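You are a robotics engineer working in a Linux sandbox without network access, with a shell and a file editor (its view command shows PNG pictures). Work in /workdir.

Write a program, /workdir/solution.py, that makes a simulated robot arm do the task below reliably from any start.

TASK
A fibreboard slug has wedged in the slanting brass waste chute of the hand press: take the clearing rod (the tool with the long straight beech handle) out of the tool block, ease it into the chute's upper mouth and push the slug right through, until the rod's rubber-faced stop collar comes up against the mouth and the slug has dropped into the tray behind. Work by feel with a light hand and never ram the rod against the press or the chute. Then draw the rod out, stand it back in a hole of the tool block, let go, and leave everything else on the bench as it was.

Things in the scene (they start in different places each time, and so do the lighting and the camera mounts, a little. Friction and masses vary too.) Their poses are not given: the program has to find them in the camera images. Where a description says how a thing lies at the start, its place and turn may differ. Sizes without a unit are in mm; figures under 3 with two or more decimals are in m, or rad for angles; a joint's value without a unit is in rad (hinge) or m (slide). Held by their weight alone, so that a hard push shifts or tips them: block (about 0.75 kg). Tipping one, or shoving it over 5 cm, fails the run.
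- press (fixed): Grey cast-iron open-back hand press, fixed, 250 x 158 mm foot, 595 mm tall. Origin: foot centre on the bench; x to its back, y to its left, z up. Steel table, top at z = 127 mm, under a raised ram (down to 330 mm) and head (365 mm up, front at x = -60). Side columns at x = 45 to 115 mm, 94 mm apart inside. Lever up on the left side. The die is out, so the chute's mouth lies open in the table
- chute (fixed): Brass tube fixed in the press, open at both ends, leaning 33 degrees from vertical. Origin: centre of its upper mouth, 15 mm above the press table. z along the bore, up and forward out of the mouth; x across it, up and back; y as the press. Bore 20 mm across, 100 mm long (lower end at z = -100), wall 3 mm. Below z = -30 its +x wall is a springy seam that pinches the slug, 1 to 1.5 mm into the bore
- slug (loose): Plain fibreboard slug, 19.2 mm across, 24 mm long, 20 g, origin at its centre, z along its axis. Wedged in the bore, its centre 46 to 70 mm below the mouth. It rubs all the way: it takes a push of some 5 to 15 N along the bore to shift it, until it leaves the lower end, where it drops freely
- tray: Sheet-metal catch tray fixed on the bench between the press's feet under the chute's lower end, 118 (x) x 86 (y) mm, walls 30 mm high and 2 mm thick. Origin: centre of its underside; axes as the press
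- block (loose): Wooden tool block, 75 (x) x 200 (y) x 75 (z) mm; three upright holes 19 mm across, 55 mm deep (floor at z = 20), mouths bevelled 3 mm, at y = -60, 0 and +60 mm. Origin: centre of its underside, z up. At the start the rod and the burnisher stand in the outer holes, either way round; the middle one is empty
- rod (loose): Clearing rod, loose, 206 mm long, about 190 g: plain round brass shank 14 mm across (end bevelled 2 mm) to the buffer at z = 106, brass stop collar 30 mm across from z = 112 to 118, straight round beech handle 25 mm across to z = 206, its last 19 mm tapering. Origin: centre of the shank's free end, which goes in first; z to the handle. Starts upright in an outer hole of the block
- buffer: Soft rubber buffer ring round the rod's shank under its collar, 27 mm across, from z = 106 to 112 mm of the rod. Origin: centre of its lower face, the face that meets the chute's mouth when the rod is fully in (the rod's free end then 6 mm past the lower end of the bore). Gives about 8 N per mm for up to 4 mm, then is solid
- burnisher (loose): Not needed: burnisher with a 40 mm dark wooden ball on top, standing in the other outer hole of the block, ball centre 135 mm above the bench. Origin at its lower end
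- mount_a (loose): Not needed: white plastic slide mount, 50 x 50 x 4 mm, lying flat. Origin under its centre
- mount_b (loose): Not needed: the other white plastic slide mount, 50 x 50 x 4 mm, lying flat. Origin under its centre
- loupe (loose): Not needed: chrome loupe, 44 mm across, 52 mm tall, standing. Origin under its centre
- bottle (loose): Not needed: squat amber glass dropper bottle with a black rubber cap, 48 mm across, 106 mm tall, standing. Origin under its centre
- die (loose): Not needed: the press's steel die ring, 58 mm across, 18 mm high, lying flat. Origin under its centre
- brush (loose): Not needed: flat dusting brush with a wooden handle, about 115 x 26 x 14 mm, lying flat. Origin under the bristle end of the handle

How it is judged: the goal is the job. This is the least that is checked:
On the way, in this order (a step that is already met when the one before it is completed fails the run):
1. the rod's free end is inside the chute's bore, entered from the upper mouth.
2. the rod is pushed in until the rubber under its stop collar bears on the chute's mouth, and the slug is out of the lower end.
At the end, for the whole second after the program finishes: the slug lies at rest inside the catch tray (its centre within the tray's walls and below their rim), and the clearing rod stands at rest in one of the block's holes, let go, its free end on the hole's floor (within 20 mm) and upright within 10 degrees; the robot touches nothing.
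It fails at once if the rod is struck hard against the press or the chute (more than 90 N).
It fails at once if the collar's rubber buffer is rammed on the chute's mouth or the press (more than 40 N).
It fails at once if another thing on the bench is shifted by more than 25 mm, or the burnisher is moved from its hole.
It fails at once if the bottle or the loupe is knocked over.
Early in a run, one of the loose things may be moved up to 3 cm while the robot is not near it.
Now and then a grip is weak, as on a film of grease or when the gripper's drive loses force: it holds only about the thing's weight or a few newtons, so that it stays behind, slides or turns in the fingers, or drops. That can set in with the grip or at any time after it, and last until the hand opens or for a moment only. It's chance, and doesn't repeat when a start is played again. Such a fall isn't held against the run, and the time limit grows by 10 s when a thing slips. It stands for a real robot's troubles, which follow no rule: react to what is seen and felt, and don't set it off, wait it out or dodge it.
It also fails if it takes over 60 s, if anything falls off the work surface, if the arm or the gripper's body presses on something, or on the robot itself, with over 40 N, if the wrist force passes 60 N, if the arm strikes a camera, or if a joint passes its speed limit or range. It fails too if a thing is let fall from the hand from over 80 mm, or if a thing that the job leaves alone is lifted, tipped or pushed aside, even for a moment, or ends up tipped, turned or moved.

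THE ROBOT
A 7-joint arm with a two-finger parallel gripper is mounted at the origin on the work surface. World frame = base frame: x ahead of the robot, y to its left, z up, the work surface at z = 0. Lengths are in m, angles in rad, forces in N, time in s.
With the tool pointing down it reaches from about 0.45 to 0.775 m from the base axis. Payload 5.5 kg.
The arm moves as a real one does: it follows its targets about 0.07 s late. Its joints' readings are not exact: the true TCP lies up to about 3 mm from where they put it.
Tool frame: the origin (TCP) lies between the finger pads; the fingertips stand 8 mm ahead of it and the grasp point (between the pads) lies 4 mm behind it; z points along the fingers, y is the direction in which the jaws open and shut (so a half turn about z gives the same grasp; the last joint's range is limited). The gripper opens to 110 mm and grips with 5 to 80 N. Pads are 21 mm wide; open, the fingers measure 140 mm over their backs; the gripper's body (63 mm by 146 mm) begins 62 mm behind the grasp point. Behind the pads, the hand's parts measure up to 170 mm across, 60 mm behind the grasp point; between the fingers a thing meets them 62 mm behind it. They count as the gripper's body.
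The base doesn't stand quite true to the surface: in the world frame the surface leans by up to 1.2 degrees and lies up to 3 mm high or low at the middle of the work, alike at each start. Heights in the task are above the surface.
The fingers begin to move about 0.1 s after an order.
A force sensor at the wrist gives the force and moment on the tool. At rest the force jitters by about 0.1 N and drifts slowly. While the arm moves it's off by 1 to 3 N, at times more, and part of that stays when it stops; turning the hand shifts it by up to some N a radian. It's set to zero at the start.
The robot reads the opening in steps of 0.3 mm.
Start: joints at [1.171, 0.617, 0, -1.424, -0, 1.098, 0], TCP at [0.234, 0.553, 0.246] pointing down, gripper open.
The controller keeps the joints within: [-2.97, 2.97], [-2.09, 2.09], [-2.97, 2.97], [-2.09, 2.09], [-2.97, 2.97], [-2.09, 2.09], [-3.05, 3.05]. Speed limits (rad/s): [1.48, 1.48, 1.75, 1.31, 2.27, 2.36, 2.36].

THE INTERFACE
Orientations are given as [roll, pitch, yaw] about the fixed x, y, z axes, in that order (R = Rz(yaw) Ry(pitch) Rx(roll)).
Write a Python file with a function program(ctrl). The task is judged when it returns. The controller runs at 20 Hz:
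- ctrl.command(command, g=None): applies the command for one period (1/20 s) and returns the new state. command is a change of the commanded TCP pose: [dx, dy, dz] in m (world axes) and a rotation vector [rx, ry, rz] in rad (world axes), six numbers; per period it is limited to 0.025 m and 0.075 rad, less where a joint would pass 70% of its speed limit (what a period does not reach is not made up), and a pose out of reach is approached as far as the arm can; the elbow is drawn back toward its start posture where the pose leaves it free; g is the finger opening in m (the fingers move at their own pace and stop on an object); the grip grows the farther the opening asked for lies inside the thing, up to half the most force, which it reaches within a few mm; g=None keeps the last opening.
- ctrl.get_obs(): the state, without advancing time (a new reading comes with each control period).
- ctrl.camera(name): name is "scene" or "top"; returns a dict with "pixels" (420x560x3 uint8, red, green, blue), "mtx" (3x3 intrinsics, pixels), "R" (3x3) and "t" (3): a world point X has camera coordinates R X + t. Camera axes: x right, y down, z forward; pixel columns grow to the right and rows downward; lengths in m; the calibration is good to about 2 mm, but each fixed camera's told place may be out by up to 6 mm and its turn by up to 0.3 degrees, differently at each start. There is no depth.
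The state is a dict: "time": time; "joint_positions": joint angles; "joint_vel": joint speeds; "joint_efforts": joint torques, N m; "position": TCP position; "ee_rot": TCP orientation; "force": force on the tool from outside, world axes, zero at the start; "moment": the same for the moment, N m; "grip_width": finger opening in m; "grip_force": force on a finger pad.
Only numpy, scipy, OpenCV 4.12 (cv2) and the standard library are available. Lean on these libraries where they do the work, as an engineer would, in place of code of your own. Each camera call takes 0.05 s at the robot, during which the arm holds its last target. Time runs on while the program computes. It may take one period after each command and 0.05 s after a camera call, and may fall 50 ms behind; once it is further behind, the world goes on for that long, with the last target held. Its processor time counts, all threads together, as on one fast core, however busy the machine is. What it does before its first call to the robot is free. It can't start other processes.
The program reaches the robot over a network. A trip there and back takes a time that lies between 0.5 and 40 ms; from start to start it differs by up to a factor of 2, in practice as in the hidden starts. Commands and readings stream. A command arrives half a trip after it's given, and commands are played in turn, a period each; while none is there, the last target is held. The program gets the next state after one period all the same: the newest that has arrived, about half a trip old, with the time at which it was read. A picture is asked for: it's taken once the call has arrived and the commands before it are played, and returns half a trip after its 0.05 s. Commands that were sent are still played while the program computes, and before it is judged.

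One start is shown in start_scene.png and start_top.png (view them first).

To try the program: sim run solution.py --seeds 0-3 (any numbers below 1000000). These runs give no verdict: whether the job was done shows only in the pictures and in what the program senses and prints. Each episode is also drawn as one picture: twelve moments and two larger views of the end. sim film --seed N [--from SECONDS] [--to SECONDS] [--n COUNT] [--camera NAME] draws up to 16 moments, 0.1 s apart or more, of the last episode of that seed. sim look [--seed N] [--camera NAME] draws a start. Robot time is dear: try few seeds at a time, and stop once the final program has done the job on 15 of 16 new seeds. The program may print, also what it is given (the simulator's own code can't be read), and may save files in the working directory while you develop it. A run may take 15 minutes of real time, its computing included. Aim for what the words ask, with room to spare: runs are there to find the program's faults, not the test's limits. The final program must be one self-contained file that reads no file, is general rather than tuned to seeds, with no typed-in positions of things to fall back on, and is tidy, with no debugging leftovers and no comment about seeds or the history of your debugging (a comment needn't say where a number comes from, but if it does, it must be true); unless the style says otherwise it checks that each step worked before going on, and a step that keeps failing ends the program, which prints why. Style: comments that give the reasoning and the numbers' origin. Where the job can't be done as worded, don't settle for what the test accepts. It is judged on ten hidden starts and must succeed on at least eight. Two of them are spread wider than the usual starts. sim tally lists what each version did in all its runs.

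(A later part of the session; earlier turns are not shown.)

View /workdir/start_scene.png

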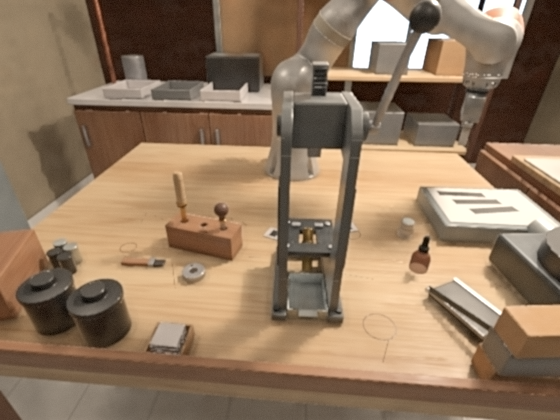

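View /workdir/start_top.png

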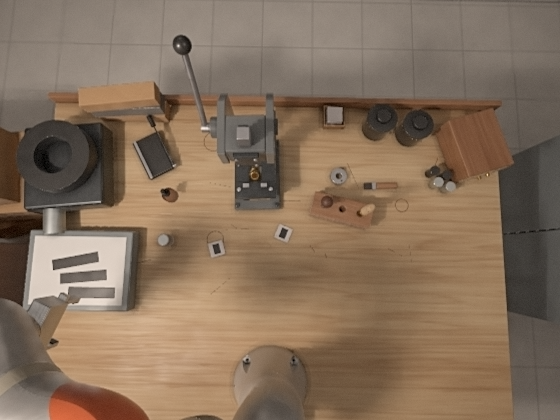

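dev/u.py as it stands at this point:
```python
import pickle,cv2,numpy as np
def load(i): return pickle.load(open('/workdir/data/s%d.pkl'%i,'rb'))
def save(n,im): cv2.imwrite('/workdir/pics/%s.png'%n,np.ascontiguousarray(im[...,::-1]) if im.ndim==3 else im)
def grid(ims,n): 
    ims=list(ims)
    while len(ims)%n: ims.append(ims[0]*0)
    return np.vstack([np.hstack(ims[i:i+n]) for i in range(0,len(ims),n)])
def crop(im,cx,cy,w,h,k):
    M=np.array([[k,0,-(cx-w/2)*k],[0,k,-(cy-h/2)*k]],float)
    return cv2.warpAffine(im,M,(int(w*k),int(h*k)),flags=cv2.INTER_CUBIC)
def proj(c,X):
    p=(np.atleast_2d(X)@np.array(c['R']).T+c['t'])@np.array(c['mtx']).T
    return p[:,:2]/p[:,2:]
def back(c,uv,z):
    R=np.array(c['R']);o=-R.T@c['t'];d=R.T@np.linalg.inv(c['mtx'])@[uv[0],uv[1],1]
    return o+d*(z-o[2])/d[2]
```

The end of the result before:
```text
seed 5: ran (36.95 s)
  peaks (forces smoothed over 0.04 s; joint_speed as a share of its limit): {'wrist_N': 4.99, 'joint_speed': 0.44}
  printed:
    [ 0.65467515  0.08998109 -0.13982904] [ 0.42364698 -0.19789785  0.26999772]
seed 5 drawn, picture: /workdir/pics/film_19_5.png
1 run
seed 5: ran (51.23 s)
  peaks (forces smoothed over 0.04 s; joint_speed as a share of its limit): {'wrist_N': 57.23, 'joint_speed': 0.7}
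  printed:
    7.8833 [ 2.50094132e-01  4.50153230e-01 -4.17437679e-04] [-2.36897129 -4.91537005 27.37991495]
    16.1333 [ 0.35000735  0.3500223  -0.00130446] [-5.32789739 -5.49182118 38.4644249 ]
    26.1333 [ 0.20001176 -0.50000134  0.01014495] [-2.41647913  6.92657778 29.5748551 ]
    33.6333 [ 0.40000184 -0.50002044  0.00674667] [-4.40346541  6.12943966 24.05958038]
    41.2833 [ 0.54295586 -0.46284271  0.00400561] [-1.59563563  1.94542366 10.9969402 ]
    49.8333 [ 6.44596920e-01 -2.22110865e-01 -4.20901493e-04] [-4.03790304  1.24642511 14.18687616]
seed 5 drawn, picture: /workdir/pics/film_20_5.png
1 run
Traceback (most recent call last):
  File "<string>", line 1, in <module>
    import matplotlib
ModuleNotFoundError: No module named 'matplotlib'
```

View /workdir/pics/film_19_5.png

```bash
cd /workdir/dev; cat >> u.py <<'E'
def plot(L,name,t0=0,t1=99):
    L=[l for l in L if t0<=l['time']<=t1];t=np.array([l['time'] for l in L]);W=1800;H=260
    rows=[('F',np.array([l['force'] for l in L])),('M',np.array([l['moment'] for l in L])),('err mm',np.array([1e3*(l['position']-l['cp']) for l in L])),('grip',np.array([[l['grip_width']*1e3,l['grip_force']] for l in L]))]
    im=np.full((H*len(rows),W,3),255,'u1');X=(50+(t-t[0])/(t[-1]-t[0])*(W-60)).astype(int)
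    for k,(n,y) in enumerate(rows):
        lo,hi=y.min(),y.max()+1e-9;Y=lambda v:(k*H+H-10-(v-lo)/(hi-lo)*(H-20)).astype(int)
        for v in np.linspace(lo,hi,6): cv2.line(im,(50,int(Y(v))),(W,int(Y(v))),(220,)*3);cv2.putText(im,'%.2f'%v,(0,int(Y(v))),0,.4,(0,0,0))
        for j in range(y.shape[1]): cv2.polylines(im,[np.c_[X,Y(y[:,j])].astype('i4')],0,[(255,0,0),(0,160,0),(0,0,255)][j])
    n=0
    for i in range(len(L)):
        if i==0 or L[i]['tag']!=L[i-1]['tag']: n+=1;cv2.line(im,(X[i],0),(X[i],9999),(170,)*3);cv2.putText(im,'%s %.1f'%(L[i]['tag'],t[i]),(X[i],3*H+12+14*(n%6)),0,.45,(0,0,0))
    save(name,im)
E
python3 - <<'E'
from u import *
np.set_printoptions(precision=3,suppress=True,linewidth=170)
L,P=pickle.load(open('../data/e1.pkl','rb'));plot(L,'a')
from scipy.spatial.transform import Rotation as Ro
ims=[]
for n in('scene','top'):
  for k in (1,2,3,4,5,6,7,8):
    p=P[k];x=p['o']['position']+.06*Ro.from_euler('xyz',p['o']['ee_rot']).as_matrix()[:,2]
    ims.append(crop(p[n]['pixels'],*proj(p[n],x)[0],130,130,3.5))
save('b',grid(ims,4))
for l in L:
    if l['tag'] in('close','up5','probe0','probe1'): print(l['tag'],l['time'],l['position']*1e3,l['force'],l['moment'],round(l['grip_width'],4),round(l['grip_force'],1))
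L,P=pickle.load(open('../data/e2.pkl','rb'))
for i in range(1,len(L)):
    if L[i-1]['tag']=='touch' and (L[i]['tag']!='touch' or i==len(L)-1):
        print()
        for l in L[i-5:i+3]: print(l['time'],l['position']*1e3,round(l['cp'][2]*1e3,2),l['force'])
E
```

View /workdir/pics/a.png

View /workdir/pics/b.png

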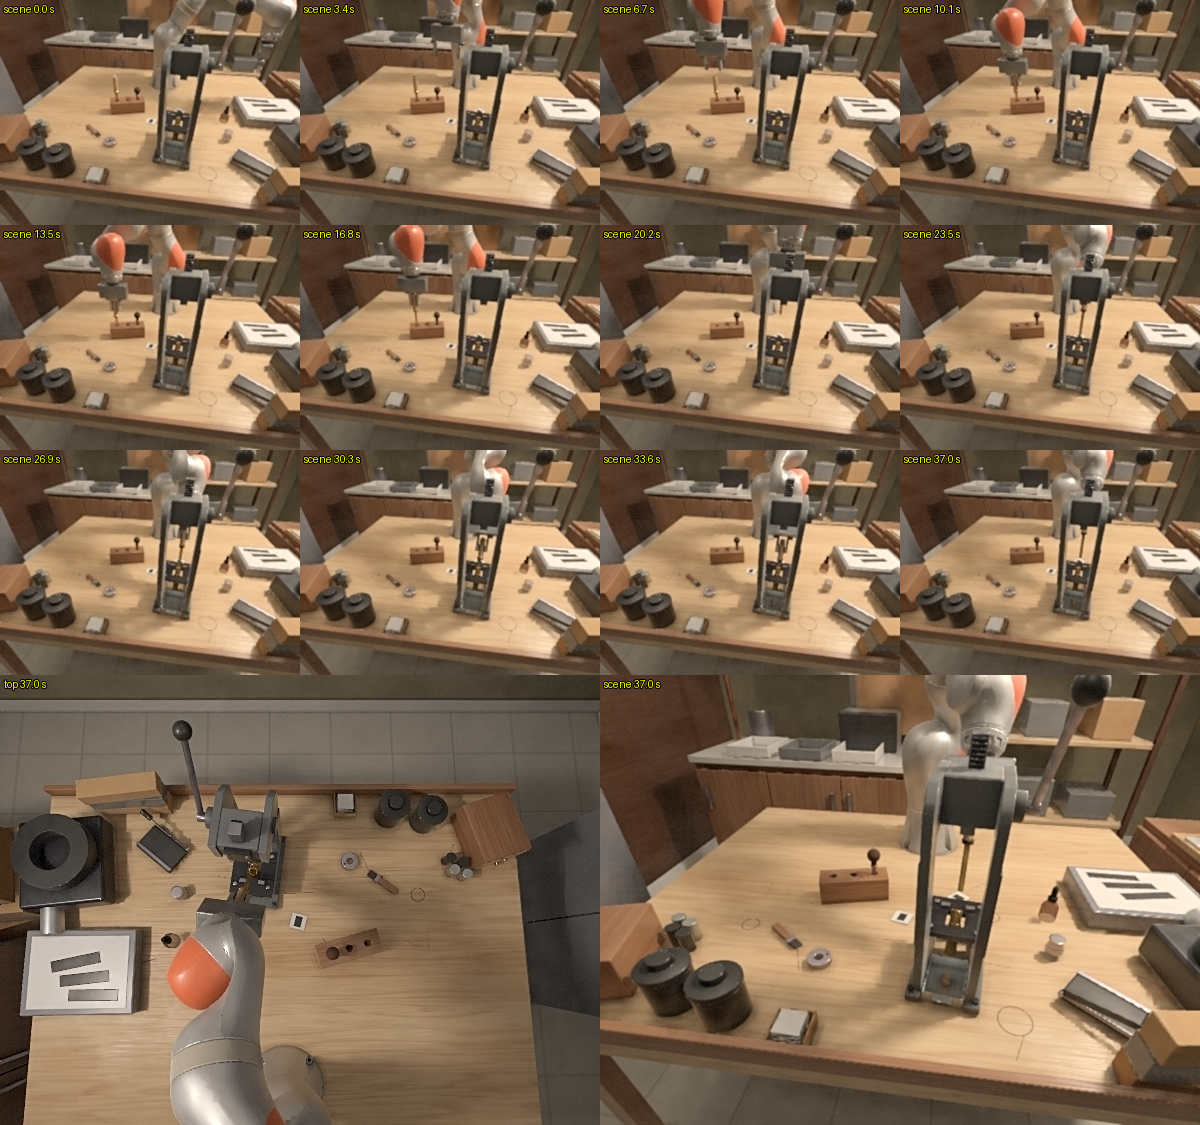

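```text
close 8.175 [ 439.637 -255.754  174.99 ] [ 1.894 -0.524  0.045] [-0.02  -0.128  0.061] 0.06 0.0
close 8.225 [ 439.678 -255.673  174.979] [ 2.038 -0.383 -0.024] [-0.014 -0.134  0.052] 0.06 0.0
close 8.275 [ 439.676 -255.706  175.003] [ 1.898 -0.402 -0.018] [-0.012 -0.134  0.033] 0.0593 0.0
close 8.325 [ 439.652 -255.719  174.995] [ 1.844 -0.428  0.114] [-0.022 -0.116  0.057] 0.0485 0.0
close 8.375 [ 439.693 -255.723  175.019] [ 1.896 -0.574 -0.144] [-0.003 -0.116  0.049] 0.0308 0.0
close 8.425 [ 439.674 -255.743  175.016] [ 2.135 -0.579 -0.316] [-0.076 -0.123  0.053] 0.0244 40.0
close 8.475 [ 439.668 -255.719  175.   ] [ 1.956 -0.585  0.128] [-0.066 -0.116  0.054] 0.0244 40.0
close 8.525 [ 439.662 -255.743  175.006] [ 1.997 -0.635  0.07 ] [-0.076 -0.121  0.066] 0.0244 40.0
close 8.575 [ 439.65  -255.754  174.993] [ 2.001 -0.633  0.152] [-0.077 -0.122  0.041] 0.0244 40.0
close 8.625 [ 439.656 -255.736  174.995] [ 1.973 -0.552  0.062] [-0.083 -0.099  0.055] 0.0244 40.0
close 8.675 [ 439.67  -255.734  175.005] [ 2.014 -0.597  0.199] [-0.081 -0.123  0.06 ] 0.0244 40.0
close 8.725 [ 439.671 -255.727  175.   ] [ 1.997 -0.608  0.041] [-0.063 -0.103  0.045] 0.0244 40.0
close 8.775 [ 439.667 -255.734  175.004] [ 2.006 -0.588  0.203] [-0.092 -0.123  0.052] 0.0244 40.0
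close 8.825 [ 439.663 -255.746  175.007] [ 1.887 -0.674  0.195] [-0.086 -0.109  0.038] 0.0244 40.0
close 8.875 [ 439.663 -255.739  174.997] [ 1.917 -0.526  0.33 ] [-0.097 -0.119  0.052] 0.0244 40.0
close 8.925 [ 439.668 -255.762  175.02 ] [ 1.914 -0.67   0.282] [-0.083 -0.134  0.038] 0.0244 40.0
close 8.975 [ 439.681 -255.741  175.017] [ 1.922 -0.579  0.273] [-0.091 -0.117  0.069] 0.0244 40.0
close 9.025 [ 439.668 -255.741  175.012] [ 1.974 -0.615  0.335] [-0.097 -0.114  0.073] 0.0244 40.0
close 9.075 [ 439.681 -255.746  175.026] [ 1.927 -0.664  0.301] [-0.089 -0.11   0.068] 0.0244 40.0
close 9.125 [ 439.677 -255.755  175.001] [ 1.991 -0.656  0.305] [-0.098 -0.121  0.059] 0.0244 40.0
close 9.175 [ 439.698 -255.747  175.036] [ 2.014 -0.536  0.221] [-0.093 -0.106  0.037] 0.0244 40.0
close 9.225 [ 439.665 -255.755  174.996] [ 1.973 -0.514  0.277] [-0.089 -0.114  0.071] 0.0244 40.0
close 9.275 [ 439.664 -255.763  175.009] [ 1.963 -0.676  0.429] [-0.101 -0.139  0.055] 0.0244 40.0
close 9.325 [ 439.668 -255.741  175.013] [ 2.141 -0.599  0.461] [-0.106 -0.139  0.07 ] 0.0244 40.0
up5 9.5583 [ 439.658 -255.76   175.014] [ 1.952 -0.779  0.484] [-0.145 -0.124  0.055] 0.0244 40.0
up5 9.6083 [ 439.664 -255.685  175.052] [ 1.992 -0.52  -1.421] [-0.099 -0.12   0.057] 0.0244 40.0
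up5 9.6583 [ 439.588 -255.677  175.276] [ 1.917 -0.583 -2.448] [-0.005 -0.106  0.071] 0.0244 40.0
up5 9.7083 [ 439.582 -255.666  175.896] [ 2.23  -0.33  -2.553] [-0.015 -0.125  0.062] 0.0244 40.0
up5 9.7583 [ 439.572 -255.682  176.829] [ 2.172 -0.531 -2.302] [-0.026 -0.137  0.063] 0.0244 40.0
up5 9.8083 [ 439.58  -255.679  177.935] [ 1.903 -0.538 -2.28 ] [-0.007 -0.125  0.067] 0.0244 40.0
up5 9.8583 [ 439.595 -255.694  179.071] [ 2.066 -0.509 -2.15 ] [-0.026 -0.122  0.062] 0.0244 40.0
up5 9.9083 [ 439.598 -255.706  180.009] [ 1.928 -0.342 -2.209] [-0.025 -0.1    0.061] 0.0244 40.0
up5 9.9583 [ 439.63  -255.708  180.643] [ 1.902 -0.496 -2.23 ] [-0.027 -0.119  0.058] 0.0244 40.0
up5 10.0083 [ 439.641 -255.716  180.916] [ 2.029 -0.673 -2.329] [-0.019 -0.119  0.041] 0.0244 40.0
up5 10.0583 [ 439.625 -255.712  180.946] [ 2.094 -0.765 -2.627] [-0.005 -0.128  0.046] 0.0244 40.0
up5 10.1083 [ 439.603 -255.703  180.946] [ 2.143 -0.576 -2.573] [-0.036 -0.126  0.066] 0.0244 40.0
up5 10.1583 [ 439.599 -255.712  180.934] [ 2.087 -0.705 -2.636] [-0.027 -0.128  0.064] 0.0244 40.0
up5 10.2083 [ 439.597 -255.703  180.924] [ 2.061 -0.69  -2.651] [-0.039 -0.124  0.054] 0.0244 40.0
up5 10.2583 [ 439.609 -255.703  180.93 ] [ 2.096 -0.66  -2.728] [-0.02  -0.122  0.055] 0.0244 40.0
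up5 10.3083 [ 439.593 -255.678  180.912] [ 2.031 -0.702 -2.588] [-0.029 -0.138  0.056] 0.0244 40.0
probe0 10.3583 [ 439.6   -255.712  180.932] [ 2.121 -0.639 -2.652] [-0.02  -0.133  0.052] 0.0244 40.0
probe0 10.4083 [ 439.67  -255.693  180.934] [ 1.667 -0.609 -2.549] [-0.036 -0.098  0.059] 0.0244 40.0
probe0 10.4583 [ 440.004 -255.704  180.934] [ 1.831 -0.455 -2.638] [-0.    -0.12   0.059] 0.0244 40.0
probe0 10.5083 [ 440.409 -255.697  180.933] [ 1.886 -0.471 -2.586] [-0.005 -0.119  0.066] 0.0244 40.0
probe0 10.5583 [ 440.821 -255.701  180.952] [ 1.906 -0.578 -2.552] [-0.018 -0.095  0.06 ] 0.0244 40.0
probe0 10.6083 [ 441.203 -255.709  180.93 ] [ 1.886 -0.462 -2.731] [-0.024 -0.112  0.056] 0.0244 40.0
probe0 10.6583 [ 441.591 -255.705  180.919] [ 1.929 -0.595 -2.653] [-0.028 -0.106  0.053] 0.0244 40.0
probe0 10.7083 [ 442.008 -255.691  180.921] [ 1.861 -0.497 -2.439] [-0.027 -0.119  0.049] 0.0244 40.0
probe0 10.7583 [ 442.407 -255.69   180.936] [ 1.932 -0.51  -2.328] [-0.032 -0.06   0.067] 0.0244 40.0
probe0 10.8083 [ 442.791 -255.695  180.927] [ 1.394 -0.412 -2.372] [-0.017  0.073  0.045] 0.0244 40.0
probe0 10.8583 [ 443.136 -255.675  180.908] [ 0.794 -0.326 -2.223] [0.005 0.21  0.045] 0.0244 40.0
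probe0 10.9083 [ 443.473 -255.684  180.882] [ 0.027 -0.536 -1.976] [-0.012  0.353  0.063] 0.0244 40.0
probe0 10.9583 [ 443.87  -255.662  180.887] [ 0.38  -0.228 -1.903] [0.052 0.321 0.051] 0.0244 40.0
probe0 11.0083 [ 444.267 -255.652  180.881] [ 0.508 -0.241 -2.32 ] [0.089 0.313 0.054] 0.0244 40.0
probe0 11.0583 [ 444.669 -255.635  180.87 ] [ 0.6   -0.266 -2.179] [0.096 0.329 0.046] 0.0244 40.0
probe0 11.1083 [ 445.072 -255.644  180.891] [ 0.543 -0.073 -2.372] [0.109 0.32  0.061] 0.0244 40.0
probe0 11.1583 [ 445.3   -255.626  180.874] [ 1.31  -0.194 -2.633] [0.105 0.231 0.041] 0.0244 40.0
probe0 11.2083 [ 445.104 -255.637  180.875] [ 1.253 -0.44  -2.696] [0.041 0.137 0.045] 0.0244 40.0
probe0 11.2583 [ 444.73  -255.651  180.887] [ 1.484 -0.332 -2.474] [0.023 0.003 0.072] 0.0244 40.0
probe0 11.3083 [ 444.361 -255.694  180.914] [ 1.992 -0.442 -2.576] [-0.022 -0.13   0.07 ] 0.0244 40.0
probe0 11.3583 [ 444.    -255.687  180.928] [ 2.1   -0.561 -2.602] [-0.029 -0.119  0.052] 0.0244 40.0
probe0 11.4083 [ 443.589 -255.703  180.925] [ 2.039 -0.489 -2.38 ] [-0.022 -0.109  0.067] 0.0244 40.0
probe0 11.4583 [ 443.185 -255.691  180.923] [ 1.911 -0.611 -2.459] [-0.024 -0.122  0.051] 0.0244 40.0
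probe0 11.5083 [ 442.781 -255.71   180.936] [ 1.944 -0.543 -2.584] [-0.017 -0.13   0.066] 0.0244 40.0
probe0 11.5583 [ 442.396 -255.697  180.929] [ 2.008 -0.542 -2.44 ] [-0.024 -0.114  0.052] 0.0244 40.0
probe0 11.6083 [ 441.98  -255.699  180.934] [ 2.267 -0.324 -2.364] [-0.027 -0.128  0.051] 0.0244 40.0
probe0 11.6583 [ 441.584 -255.701  180.926] [ 1.972 -0.504 -2.279] [-0.018 -0.128  0.055] 0.0244 40.0
probe0 11.7083 [ 441.199 -255.696  180.937] [ 1.96  -0.606 -2.247] [-0.038 -0.106  0.057] 0.0244 40.0
probe0 11.7583 [ 440.791 -255.696  180.928] [ 1.718 -0.654 -2.489] [-0.025 -0.085  0.056] 0.0244 40.0
probe0 11.8083 [ 440.389 -255.712  180.929] [ 1.63  -0.764 -2.558] [-0.035 -0.102  0.06 ] 0.0244 40.0
probe0 11.8583 [ 439.966 -255.701  180.91 ] [ 1.673 -0.832 -2.377] [-0.034 -0.096  0.043] 0.0244 40.0
probe0 11.9083 [ 439.611 -255.7    180.94 ] [ 1.85  -0.885 -2.444] [-0.015 -0.107  0.041] 0.0244 40.0
probe0 11.9583 [ 439.202 -255.688  180.93 ] [ 1.85  -0.527 -2.511] [-0.011 -0.126  0.062] 0.0244 40.0
probe0 12.0083 [ 438.816 -255.699  180.952] [ 2.556 -0.371 -2.309] [ 0.016 -0.278  0.055] 0.0244 40.0
probe0 12.0583 [ 438.472 -255.701  180.958] [ 3.062 -0.251 -2.332] [ 0.023 -0.431  0.073] 0.0244 40.0
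probe0 12.1083 [ 438.109 -255.696  180.97 ] [ 3.771 -0.322 -2.078] [ 0.035 -0.566  0.059] 0.0244 40.0
probe0 12.1583 [ 437.716 -255.73   180.971] [ 3.485 -0.688 -2.27 ] [-0.015 -0.513  0.071] 0.0244 40.0
probe0 12.2083 [ 437.321 -255.714  180.966] [ 3.414 -0.646 -2.22 ] [-0.012 -0.489  0.069] 0.0244 40.0
probe0 12.2583 [ 436.924 -255.733  180.982] [ 3.535 -0.516 -2.077] [-0.035 -0.547  0.04 ] 0.0244 40.0
probe0 12.3083 [ 436.531 -255.725  180.975] [ 3.339 -0.603 -2.272] [-0.07  -0.511  0.062] 0.0244 40.0
probe0 12.3583 [ 436.14  -255.73   180.982] [ 3.32  -0.746 -2.297] [-0.07  -0.521  0.059] 0.0244 40.0
probe0 12.4083 [ 435.736 -255.729  180.975] [ 3.477 -0.845 -2.034] [-0.077 -0.542  0.055] 0.0244 40.0
probe0 12.4583 [ 435.326 -255.744  180.979] [ 3.496 -0.767 -2.211] [-0.085 -0.547  0.068] 0.0244 40.0
probe0 12.5083 [ 434.916 -255.738  180.972] [ 3.33  -0.825 -2.192] [-0.085 -0.546  0.061] 0.0244 40.0
probe0 12.5583 [ 434.542 -255.739  180.991] [ 3.241 -0.797 -2.331] [-0.077 -0.537  0.04 ] 0.0244 40.0
probe0 12.6083 [ 434.143 -255.72   180.976] [ 3.294 -0.742 -2.061] [-0.086 -0.562  0.042] 0.0244 40.0
probe0 12.6583 [ 433.911 -255.727  180.99 ] [ 2.616 -0.983 -1.905] [-0.102 -0.462  0.045] 0.0244 40.0
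probe0 12.7083 [ 434.12  -255.725  180.983] [ 2.488 -0.835 -2.462] [-0.083 -0.385  0.04 ] 0.0244 40.0
probe0 12.7583 [ 434.47 -255.73  180.97] [ 2.43  -0.74  -2.281] [-0.072 -0.225  0.061] 0.0244 40.0
probe0 12.8083 [ 434.861 -255.681  180.945] [ 1.821 -0.608 -2.122] [-0.041 -0.131  0.042] 0.0244 40.0
probe0 12.8583 [ 435.235 -255.651  180.918] [ 1.776 -0.634 -2.34 ] [-0.016 -0.116  0.05 ] 0.0244 40.0
probe0 12.9083 [ 435.622 -255.681  180.935] [ 1.905 -0.616 -2.586] [-0.035 -0.105  0.057] 0.0244 40.0
probe0 12.9583 [ 436.029 -255.688  180.933] [ 1.891 -0.911 -2.408] [-0.051 -0.094  0.048] 0.0244 40.0
probe0 13.0083 [ 436.408 -255.69   180.929] [ 1.667 -0.766 -2.342] [-0.044 -0.1    0.041] 0.0244 40.0
probe0 13.0583 [ 436.813 -255.694  180.933] [ 1.887 -0.586 -2.379] [-0.022 -0.115  0.058] 0.0244 40.0
probe0 13.1083 [ 437.238 -255.698  180.938] [ 1.767 -0.589 -2.638] [-0.036 -0.121  0.048] 0.0244 40.0
probe0 13.1583 [ 437.625 -255.705  180.923] [ 1.721 -0.542 -2.708] [-0.033 -0.094  0.055] 0.0244 40.0
probe0 13.2083 [ 437.996 -255.688  180.931] [ 1.807 -0.656 -2.781] [-0.044 -0.115  0.025] 0.0244 40.0
probe0 13.2583 [ 438.422 -255.708  180.941] [ 1.68  -0.608 -2.682] [-0.036 -0.105  0.037] 0.0244 40.0
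probe0 13.3083 [ 438.824 -255.714  180.94 ] [ 1.888 -0.757 -2.669] [-0.027 -0.116  0.045] 0.0244 40.0
probe1 13.3583 [ 439.208 -255.709  180.944] [ 1.927 -0.731 -2.518] [-0.033 -0.112  0.034] 0.0244 40.0
probe1 13.4083 [ 439.539 -255.618  180.943] [ 2.136 -1.091 -2.429] [-0.058 -0.138  0.047] 0.0244 40.0
probe1 13.4583 [ 439.637 -255.279  180.927] [ 1.986 -0.833 -2.391] [-0.031 -0.113  0.05 ] 0.0244 40.0
probe1 13.5083 [ 439.606 -254.894  180.921] [ 1.808 -0.951 -2.527] [-0.044 -0.112  0.053] 0.0244 40.0
probe1 13.5583 [ 439.61  -254.472  180.922] [ 1.595 -0.986 -2.271] [-0.107 -0.039  0.034] 0.0244 40.0
probe1 13.6083 [ 439.592 -254.112  180.925] [ 1.502 -1.13  -2.478] [-0.21   0.023  0.044] 0.0244 40.0
probe1 13.6583 [ 439.568 -253.737  180.926] [ 1.339 -1.809 -2.493] [-0.324  0.088  0.044] 0.0244 40.0
probe1 13.7083 [ 439.555 -253.365  180.928] [ 0.925 -2.294 -2.654] [-0.554  0.184  0.047] 0.0244 40.0
probe1 13.7583 [ 439.579 -252.997  180.938] [ 1.501 -2.544 -2.648] [-0.533  0.069  0.049] 0.0244 40.0
probe1 13.8083 [ 439.573 -252.594  180.92 ] [ 1.71  -2.648 -2.765] [-0.607 -0.     0.06 ] 0.0244 40.0
probe1 13.8583 [ 439.592 -252.217  180.945] [ 1.694 -2.648 -2.713] [-0.633 -0.036  0.052] 0.0244 40.0
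probe1 13.9083 [ 439.601 -251.842  180.943] [ 1.873 -2.776 -2.507] [-0.676 -0.058  0.052] 0.0244 40.0
probe1 13.9583 [ 439.634 -251.439  180.964] [ 1.896 -2.669 -2.338] [-0.671 -0.055  0.046] 0.0244 40.0
probe1 14.0083 [ 439.626 -251.052  180.969] [ 1.866 -2.711 -2.1  ] [-0.692 -0.086  0.047] 0.0244 40.0
probe1 14.0583 [ 439.613 -250.651  180.964] [ 1.787 -2.932 -2.475] [-0.713 -0.085  0.035] 0.0244 40.0
probe1 14.1083 [ 439.638 -250.255  180.973] [ 1.584 -2.616 -2.307] [-0.685 -0.052  0.039] 0.0244 40.0
probe1 14.1583 [ 439.606 -250.036  180.964] [ 1.7   -1.98  -2.319] [-0.565 -0.082  0.035] 0.0244 40.0
probe1 14.2083 [ 439.602 -250.215  180.968] [ 1.783 -1.63  -2.245] [-0.396 -0.072  0.05 ] 0.0244 40.0
probe1 14.2583 [ 439.603 -250.587  180.952] [ 1.871 -0.993 -2.499] [-0.139 -0.079  0.051] 0.0244 40.0
probe1 14.3083 [ 439.585 -250.928  180.928] [ 2.14  -0.652 -2.461] [-0.022 -0.133  0.051] 0.0244 40.0
probe1 14.3583 [ 439.594 -251.299  180.933] [ 1.966 -0.754 -2.378] [-0.032 -0.105  0.049] 0.0244 40.0
probe1 14.4083 [ 439.614 -251.706  180.929] [ 2.048 -0.681 -2.345] [-0.038 -0.093  0.035] 0.0244 40.0
probe1 14.4583 [ 439.6   -252.109  180.928] [ 1.902 -0.695 -2.491] [-0.033 -0.107  0.053] 0.0244 40.0
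probe1 14.5083 [ 439.604 -252.52   180.941] [ 1.886 -0.609 -2.534] [-0.038 -0.11   0.054] 0.0244 40.0
probe1 14.5583 [ 439.606 -252.901  180.921] [ 1.868 -0.727 -2.237] [-0.037 -0.104  0.041] 0.0244 40.0
probe1 14.6083 [ 439.596 -253.291  180.914] [ 1.88  -0.518 -2.456] [-0.011 -0.119  0.05 ] 0.0244 40.0
probe1 14.6583 [ 439.595 -253.723  180.927] [ 1.844 -0.517 -2.366] [-0.023 -0.125  0.072] 0.0244 40.0
probe1 14.7083 [ 439.602 -254.108  180.931] [ 1.885 -0.538 -2.313] [-0.049 -0.109  0.046] 0.0244 40.0
probe1 14.7583 [ 439.616 -254.483  180.928] [ 1.885 -0.655 -2.259] [-0.015 -0.116  0.051] 0.0244 40.0
probe1 14.8083 [ 439.595 -254.901  180.922] [ 1.589 -0.858 -2.353] [-0.057 -0.107  0.044] 0.0244 40.0
probe1 14.8583 [ 439.6   -255.306  180.926] [ 1.845 -0.718 -2.319] [-0.021 -0.104  0.075] 0.0244 40.0
probe1 14.9083 [ 439.605 -255.677  180.92 ] [ 1.647  0.402 -2.258] [ 0.266 -0.064  0.034] 0.0244 40.0
probe1 14.9583 [ 439.571 -256.002  180.908] [ 1.628  1.607 -1.952] [ 0.598 -0.068  0.058] 0.0244 40.0
probe1 15.0083 [ 439.553 -256.326  180.882] [ 1.485  1.872 -1.795] [ 0.635 -0.019  0.035] 0.0244 40.0
probe1 15.0583 [ 439.547 -256.718  180.89 ] [ 1.309  1.818 -1.901] [ 0.618 -0.009  0.037] 0.0244 40.0
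probe1 15.1083 [ 439.556 -257.119  180.903] [ 1.256  1.651 -2.064] [ 0.61  -0.007  0.038] 0.0244 40.0
probe1 15.1583 [ 439.543 -257.513  180.877] [ 1.312  1.695 -1.908] [ 0.637 -0.021  0.038] 0.0244 40.0
probe1 15.2083 [ 439.537 -257.927  180.887] [ 1.081  1.596 -2.019] [ 0.633 -0.002  0.037] 0.0244 40.0
probe1 15.2583 [ 439.555 -258.332  180.906] [ 1.035  1.657 -1.908] [ 0.629 -0.004  0.035] 0.0244 40.0
probe1 15.3083 [ 439.549 -258.715  180.893] [ 1.336  1.627 -2.16 ] [ 0.654 -0.005  0.037] 0.0244 40.0
probe1 15.3583 [ 439.535 -259.12   180.881] [ 1.443  1.621 -2.133] [0.644 0.006 0.028] 0.0244 40.0
probe1 15.4083 [ 439.549 -259.518  180.89 ] [ 1.414  1.537 -2.085] [ 0.641 -0.011  0.047] 0.0244 40.0
probe1 15.4583 [ 439.551 -259.907  180.884] [ 1.43   1.742 -1.955] [0.65  0.    0.046] 0.0244 40.0
probe1 15.5083 [ 439.556 -260.32   180.911] [ 1.449  1.643 -2.341] [ 0.639 -0.002  0.046] 0.0244 40.0
probe1 15.5583 [ 439.534 -260.731  180.882] [ 1.285  1.714 -2.147] [ 0.621 -0.021  0.046] 0.0244 40.0
probe1 15.6083 [ 439.551 -261.124  180.896] [ 1.369  1.742 -2.082] [ 0.664 -0.007  0.06 ] 0.0244 40.0
probe1 15.6583 [ 439.534 -261.389  180.889] [ 1.584  0.746 -2.229] [ 0.507 -0.013  0.053] 0.0244 40.0
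probe1 15.7083 [ 439.599 -261.125  180.899] [ 1.573  0.298 -2.66 ] [ 0.266 -0.017  0.044] 0.0244 40.0
probe1 15.7583 [ 439.558 -260.823  180.899] [ 1.599 -0.369 -2.679] [ 0.011 -0.079  0.057] 0.0244 40.0
probe1 15.8083 [ 439.587 -260.473  180.906] [ 1.888 -0.697 -2.406] [-0.019 -0.118  0.038] 0.0244 40.0
probe1 15.8583 [ 439.611 -260.065  180.921] [ 2.047 -0.72  -2.478] [-0.034 -0.114  0.059] 0.0244 40.0
probe1 15.9083 [ 439.599 -259.682  180.926] [ 1.61  -0.586 -2.47 ] [-0.042 -0.111  0.03 ] 0.0244 40.0
probe1 15.9583 [ 439.607 -259.262  180.925] [ 1.587 -0.578 -2.555] [-0.029 -0.104  0.045] 0.0244 40.0
probe1 16.0083 [ 439.587 -258.872  180.905] [ 1.746 -0.752 -2.455] [-0.031 -0.103  0.054] 0.0244 40.0
probe1 16.0583 [ 439.588 -258.467  180.916] [ 1.72  -0.863 -2.312] [-0.032 -0.104  0.052] 0.0244 40.0
probe1 16.1083 [ 439.577 -258.093  180.913] [ 1.718 -0.662 -2.391] [-0.038 -0.107  0.058] 0.0244 40.0
probe1 16.1583 [ 439.598 -257.666  180.927] [ 1.802 -0.947 -2.515] [-0.042 -0.099  0.04 ] 0.0244 40.0
probe1 16.2083 [ 439.581 -257.298  180.926] [ 1.905 -0.915 -2.48 ] [-0.029 -0.12   0.044] 0.0244 40.0
probe1 16.2583 [ 439.603 -256.889  180.932] [ 2.054 -0.86  -2.563] [-0.031 -0.102  0.047] 0.0244 40.0
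probe1 16.3083 [ 439.615 -256.487  180.944] [ 1.994 -0.882 -2.485] [-0.046 -0.116  0.046] 0.0244 40.0

7.7333 [250.073 450.138   8.979] 8.0 [ 0.311  0.003 -0.163]
7.7833 [250.092 450.137   8.482] 7.5 [ 0.314 -0.218  0.067]
7.8333 [250.078 450.143   7.981] 7.0 [ 0.087 -0.09  -0.11 ]
7.8833 [250.094 450.153   7.583] 6.5 [-1.875 -5.175 27.344]
7.9333 [250.112 450.178   7.465] 8.5 [ -4.742 -10.576  51.027]
7.9833 [250.113 450.149   7.721] 9.06 [-1.3   -4.017 13.003]
8.0333 [250.11  450.18    8.462] 10.72 [0.378 0.169 0.004]
8.0833 [250.08  450.156   9.362] 13.47 [ 0.424 -0.256 -0.654]

15.9833 [350.021 350.018   7.996] 6.99 [ 0.475 -0.213  0.224]
16.0333 [350.004 349.986   7.484] 6.49 [0.646 0.071 0.046]
16.0833 [349.99  350.006   6.978] 5.99 [ 0.759 -0.226  1.844]
16.1333 [350.007 350.022   6.696] 5.49 [-4.502 -5.677 38.56 ]
16.1833 [350.005 350.03    6.565] 7.49 [ -8.828 -10.011  64.071]
16.2333 [350.009 350.044   6.842] 8.05 [-3.207 -3.952 18.896]
16.2833 [350.041 350.043   7.508] 9.71 [ 0.893 -0.128  0.129]
16.3333 [350.005 350.031   8.381] 12.48 [ 0.666 -0.217 -0.516]

25.9833 [ 200.032 -499.993   19.486] 18.51 [ 2.304 -2.615  0.174]
26.0333 [ 200.003 -499.981   18.99 ] 18.01 [ 2.143 -2.453  0.375]
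26.0833 [ 200.004 -499.992   18.488] 17.51 [ 1.924 -2.409  0.105]
26.1333 [ 200.012 -500.001   18.145] 17.01 [-0.01   4.416 29.722]
26.1833 [ 200.012 -500.038   18.025] 19.01 [-2.087  9.964 50.439]
26.2333 [ 200.006 -500.02    18.293] 19.55 [ 0.744  2.34  13.478]
26.2833 [ 200.029 -500.016   18.978] 21.15 [ 2.016 -2.465  0.1  ]
26.3333 [ 199.996 -499.998   19.834] 23.8 [ 2.381 -2.443 -0.596]

33.4833 [ 399.982 -500.014   15.982] 14.98 [ 2.253 -2.217  0.152]
33.5333 [ 399.966 -499.985   15.462] 14.48 [ 2.268 -2.18   0.025]
33.5833 [ 399.981 -500.021   14.982] 13.98 [ 2.135 -2.036  1.97 ]
33.6333 [ 400.002 -500.02    14.747] 13.48 [-2.187  3.869 24.235]
33.6833 [ 400.005 -500.044   14.624] 15.48 [-5.445  8.227 39.301]
33.7333 [ 399.998 -500.012   14.894] 16.02 [-0.999  2.018 11.893]
33.7833 [ 400.012 -500.037   15.516] 17.64 [ 2.475 -2.443  0.123]
33.8333 [ 399.991 -499.984   16.324] 20.33 [ 2.462 -2.329 -0.726]

41.1333 [ 542.969 -462.871   13.498] 12.47 [ 2.351 -1.696  0.691]
41.1833 [ 542.948 -462.854   12.965] 11.97 [ 2.338 -1.732  0.475]
41.2333 [ 542.945 -462.839   12.446] 11.47 [ 2.4   -1.813  0.321]
41.2833 [ 542.956 -462.843   12.006] 10.97 [ 0.665  0.085 11.073]
41.3333 [ 542.979 -462.868   11.872] 12.97 [-3.622  3.848 23.052]
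41.3833 [ 542.974 -462.842   12.123] 13.51 [ 0.776 -0.393  3.851]
41.4333 [ 542.98  -462.847   12.881] 15.15 [ 2.15  -1.51   0.523]
41.4833 [ 542.928 -462.857   13.786] 17.86 [ 2.544 -1.649 -0.552]

49.6333 [ 644.591 -222.097    9.513] 8.54 [ 1.822 -0.942  0.035]
49.6833 [ 644.603 -222.113    9.02 ] 8.04 [ 1.693 -1.041  0.05 ]
49.7333 [ 644.594 -222.117    8.529] 7.54 [ 1.702 -1.069  0.341]
49.7833 [ 644.6   -222.118    8.031] 7.04 [ 1.554 -1.06   0.572]
49.8333 [ 644.597 -222.111    7.579] 6.54 [-1.847  0.273 14.448]
49.8833 [ 644.615 -222.125    7.461] 8.54 [-6.884  2.04  27.437]
```

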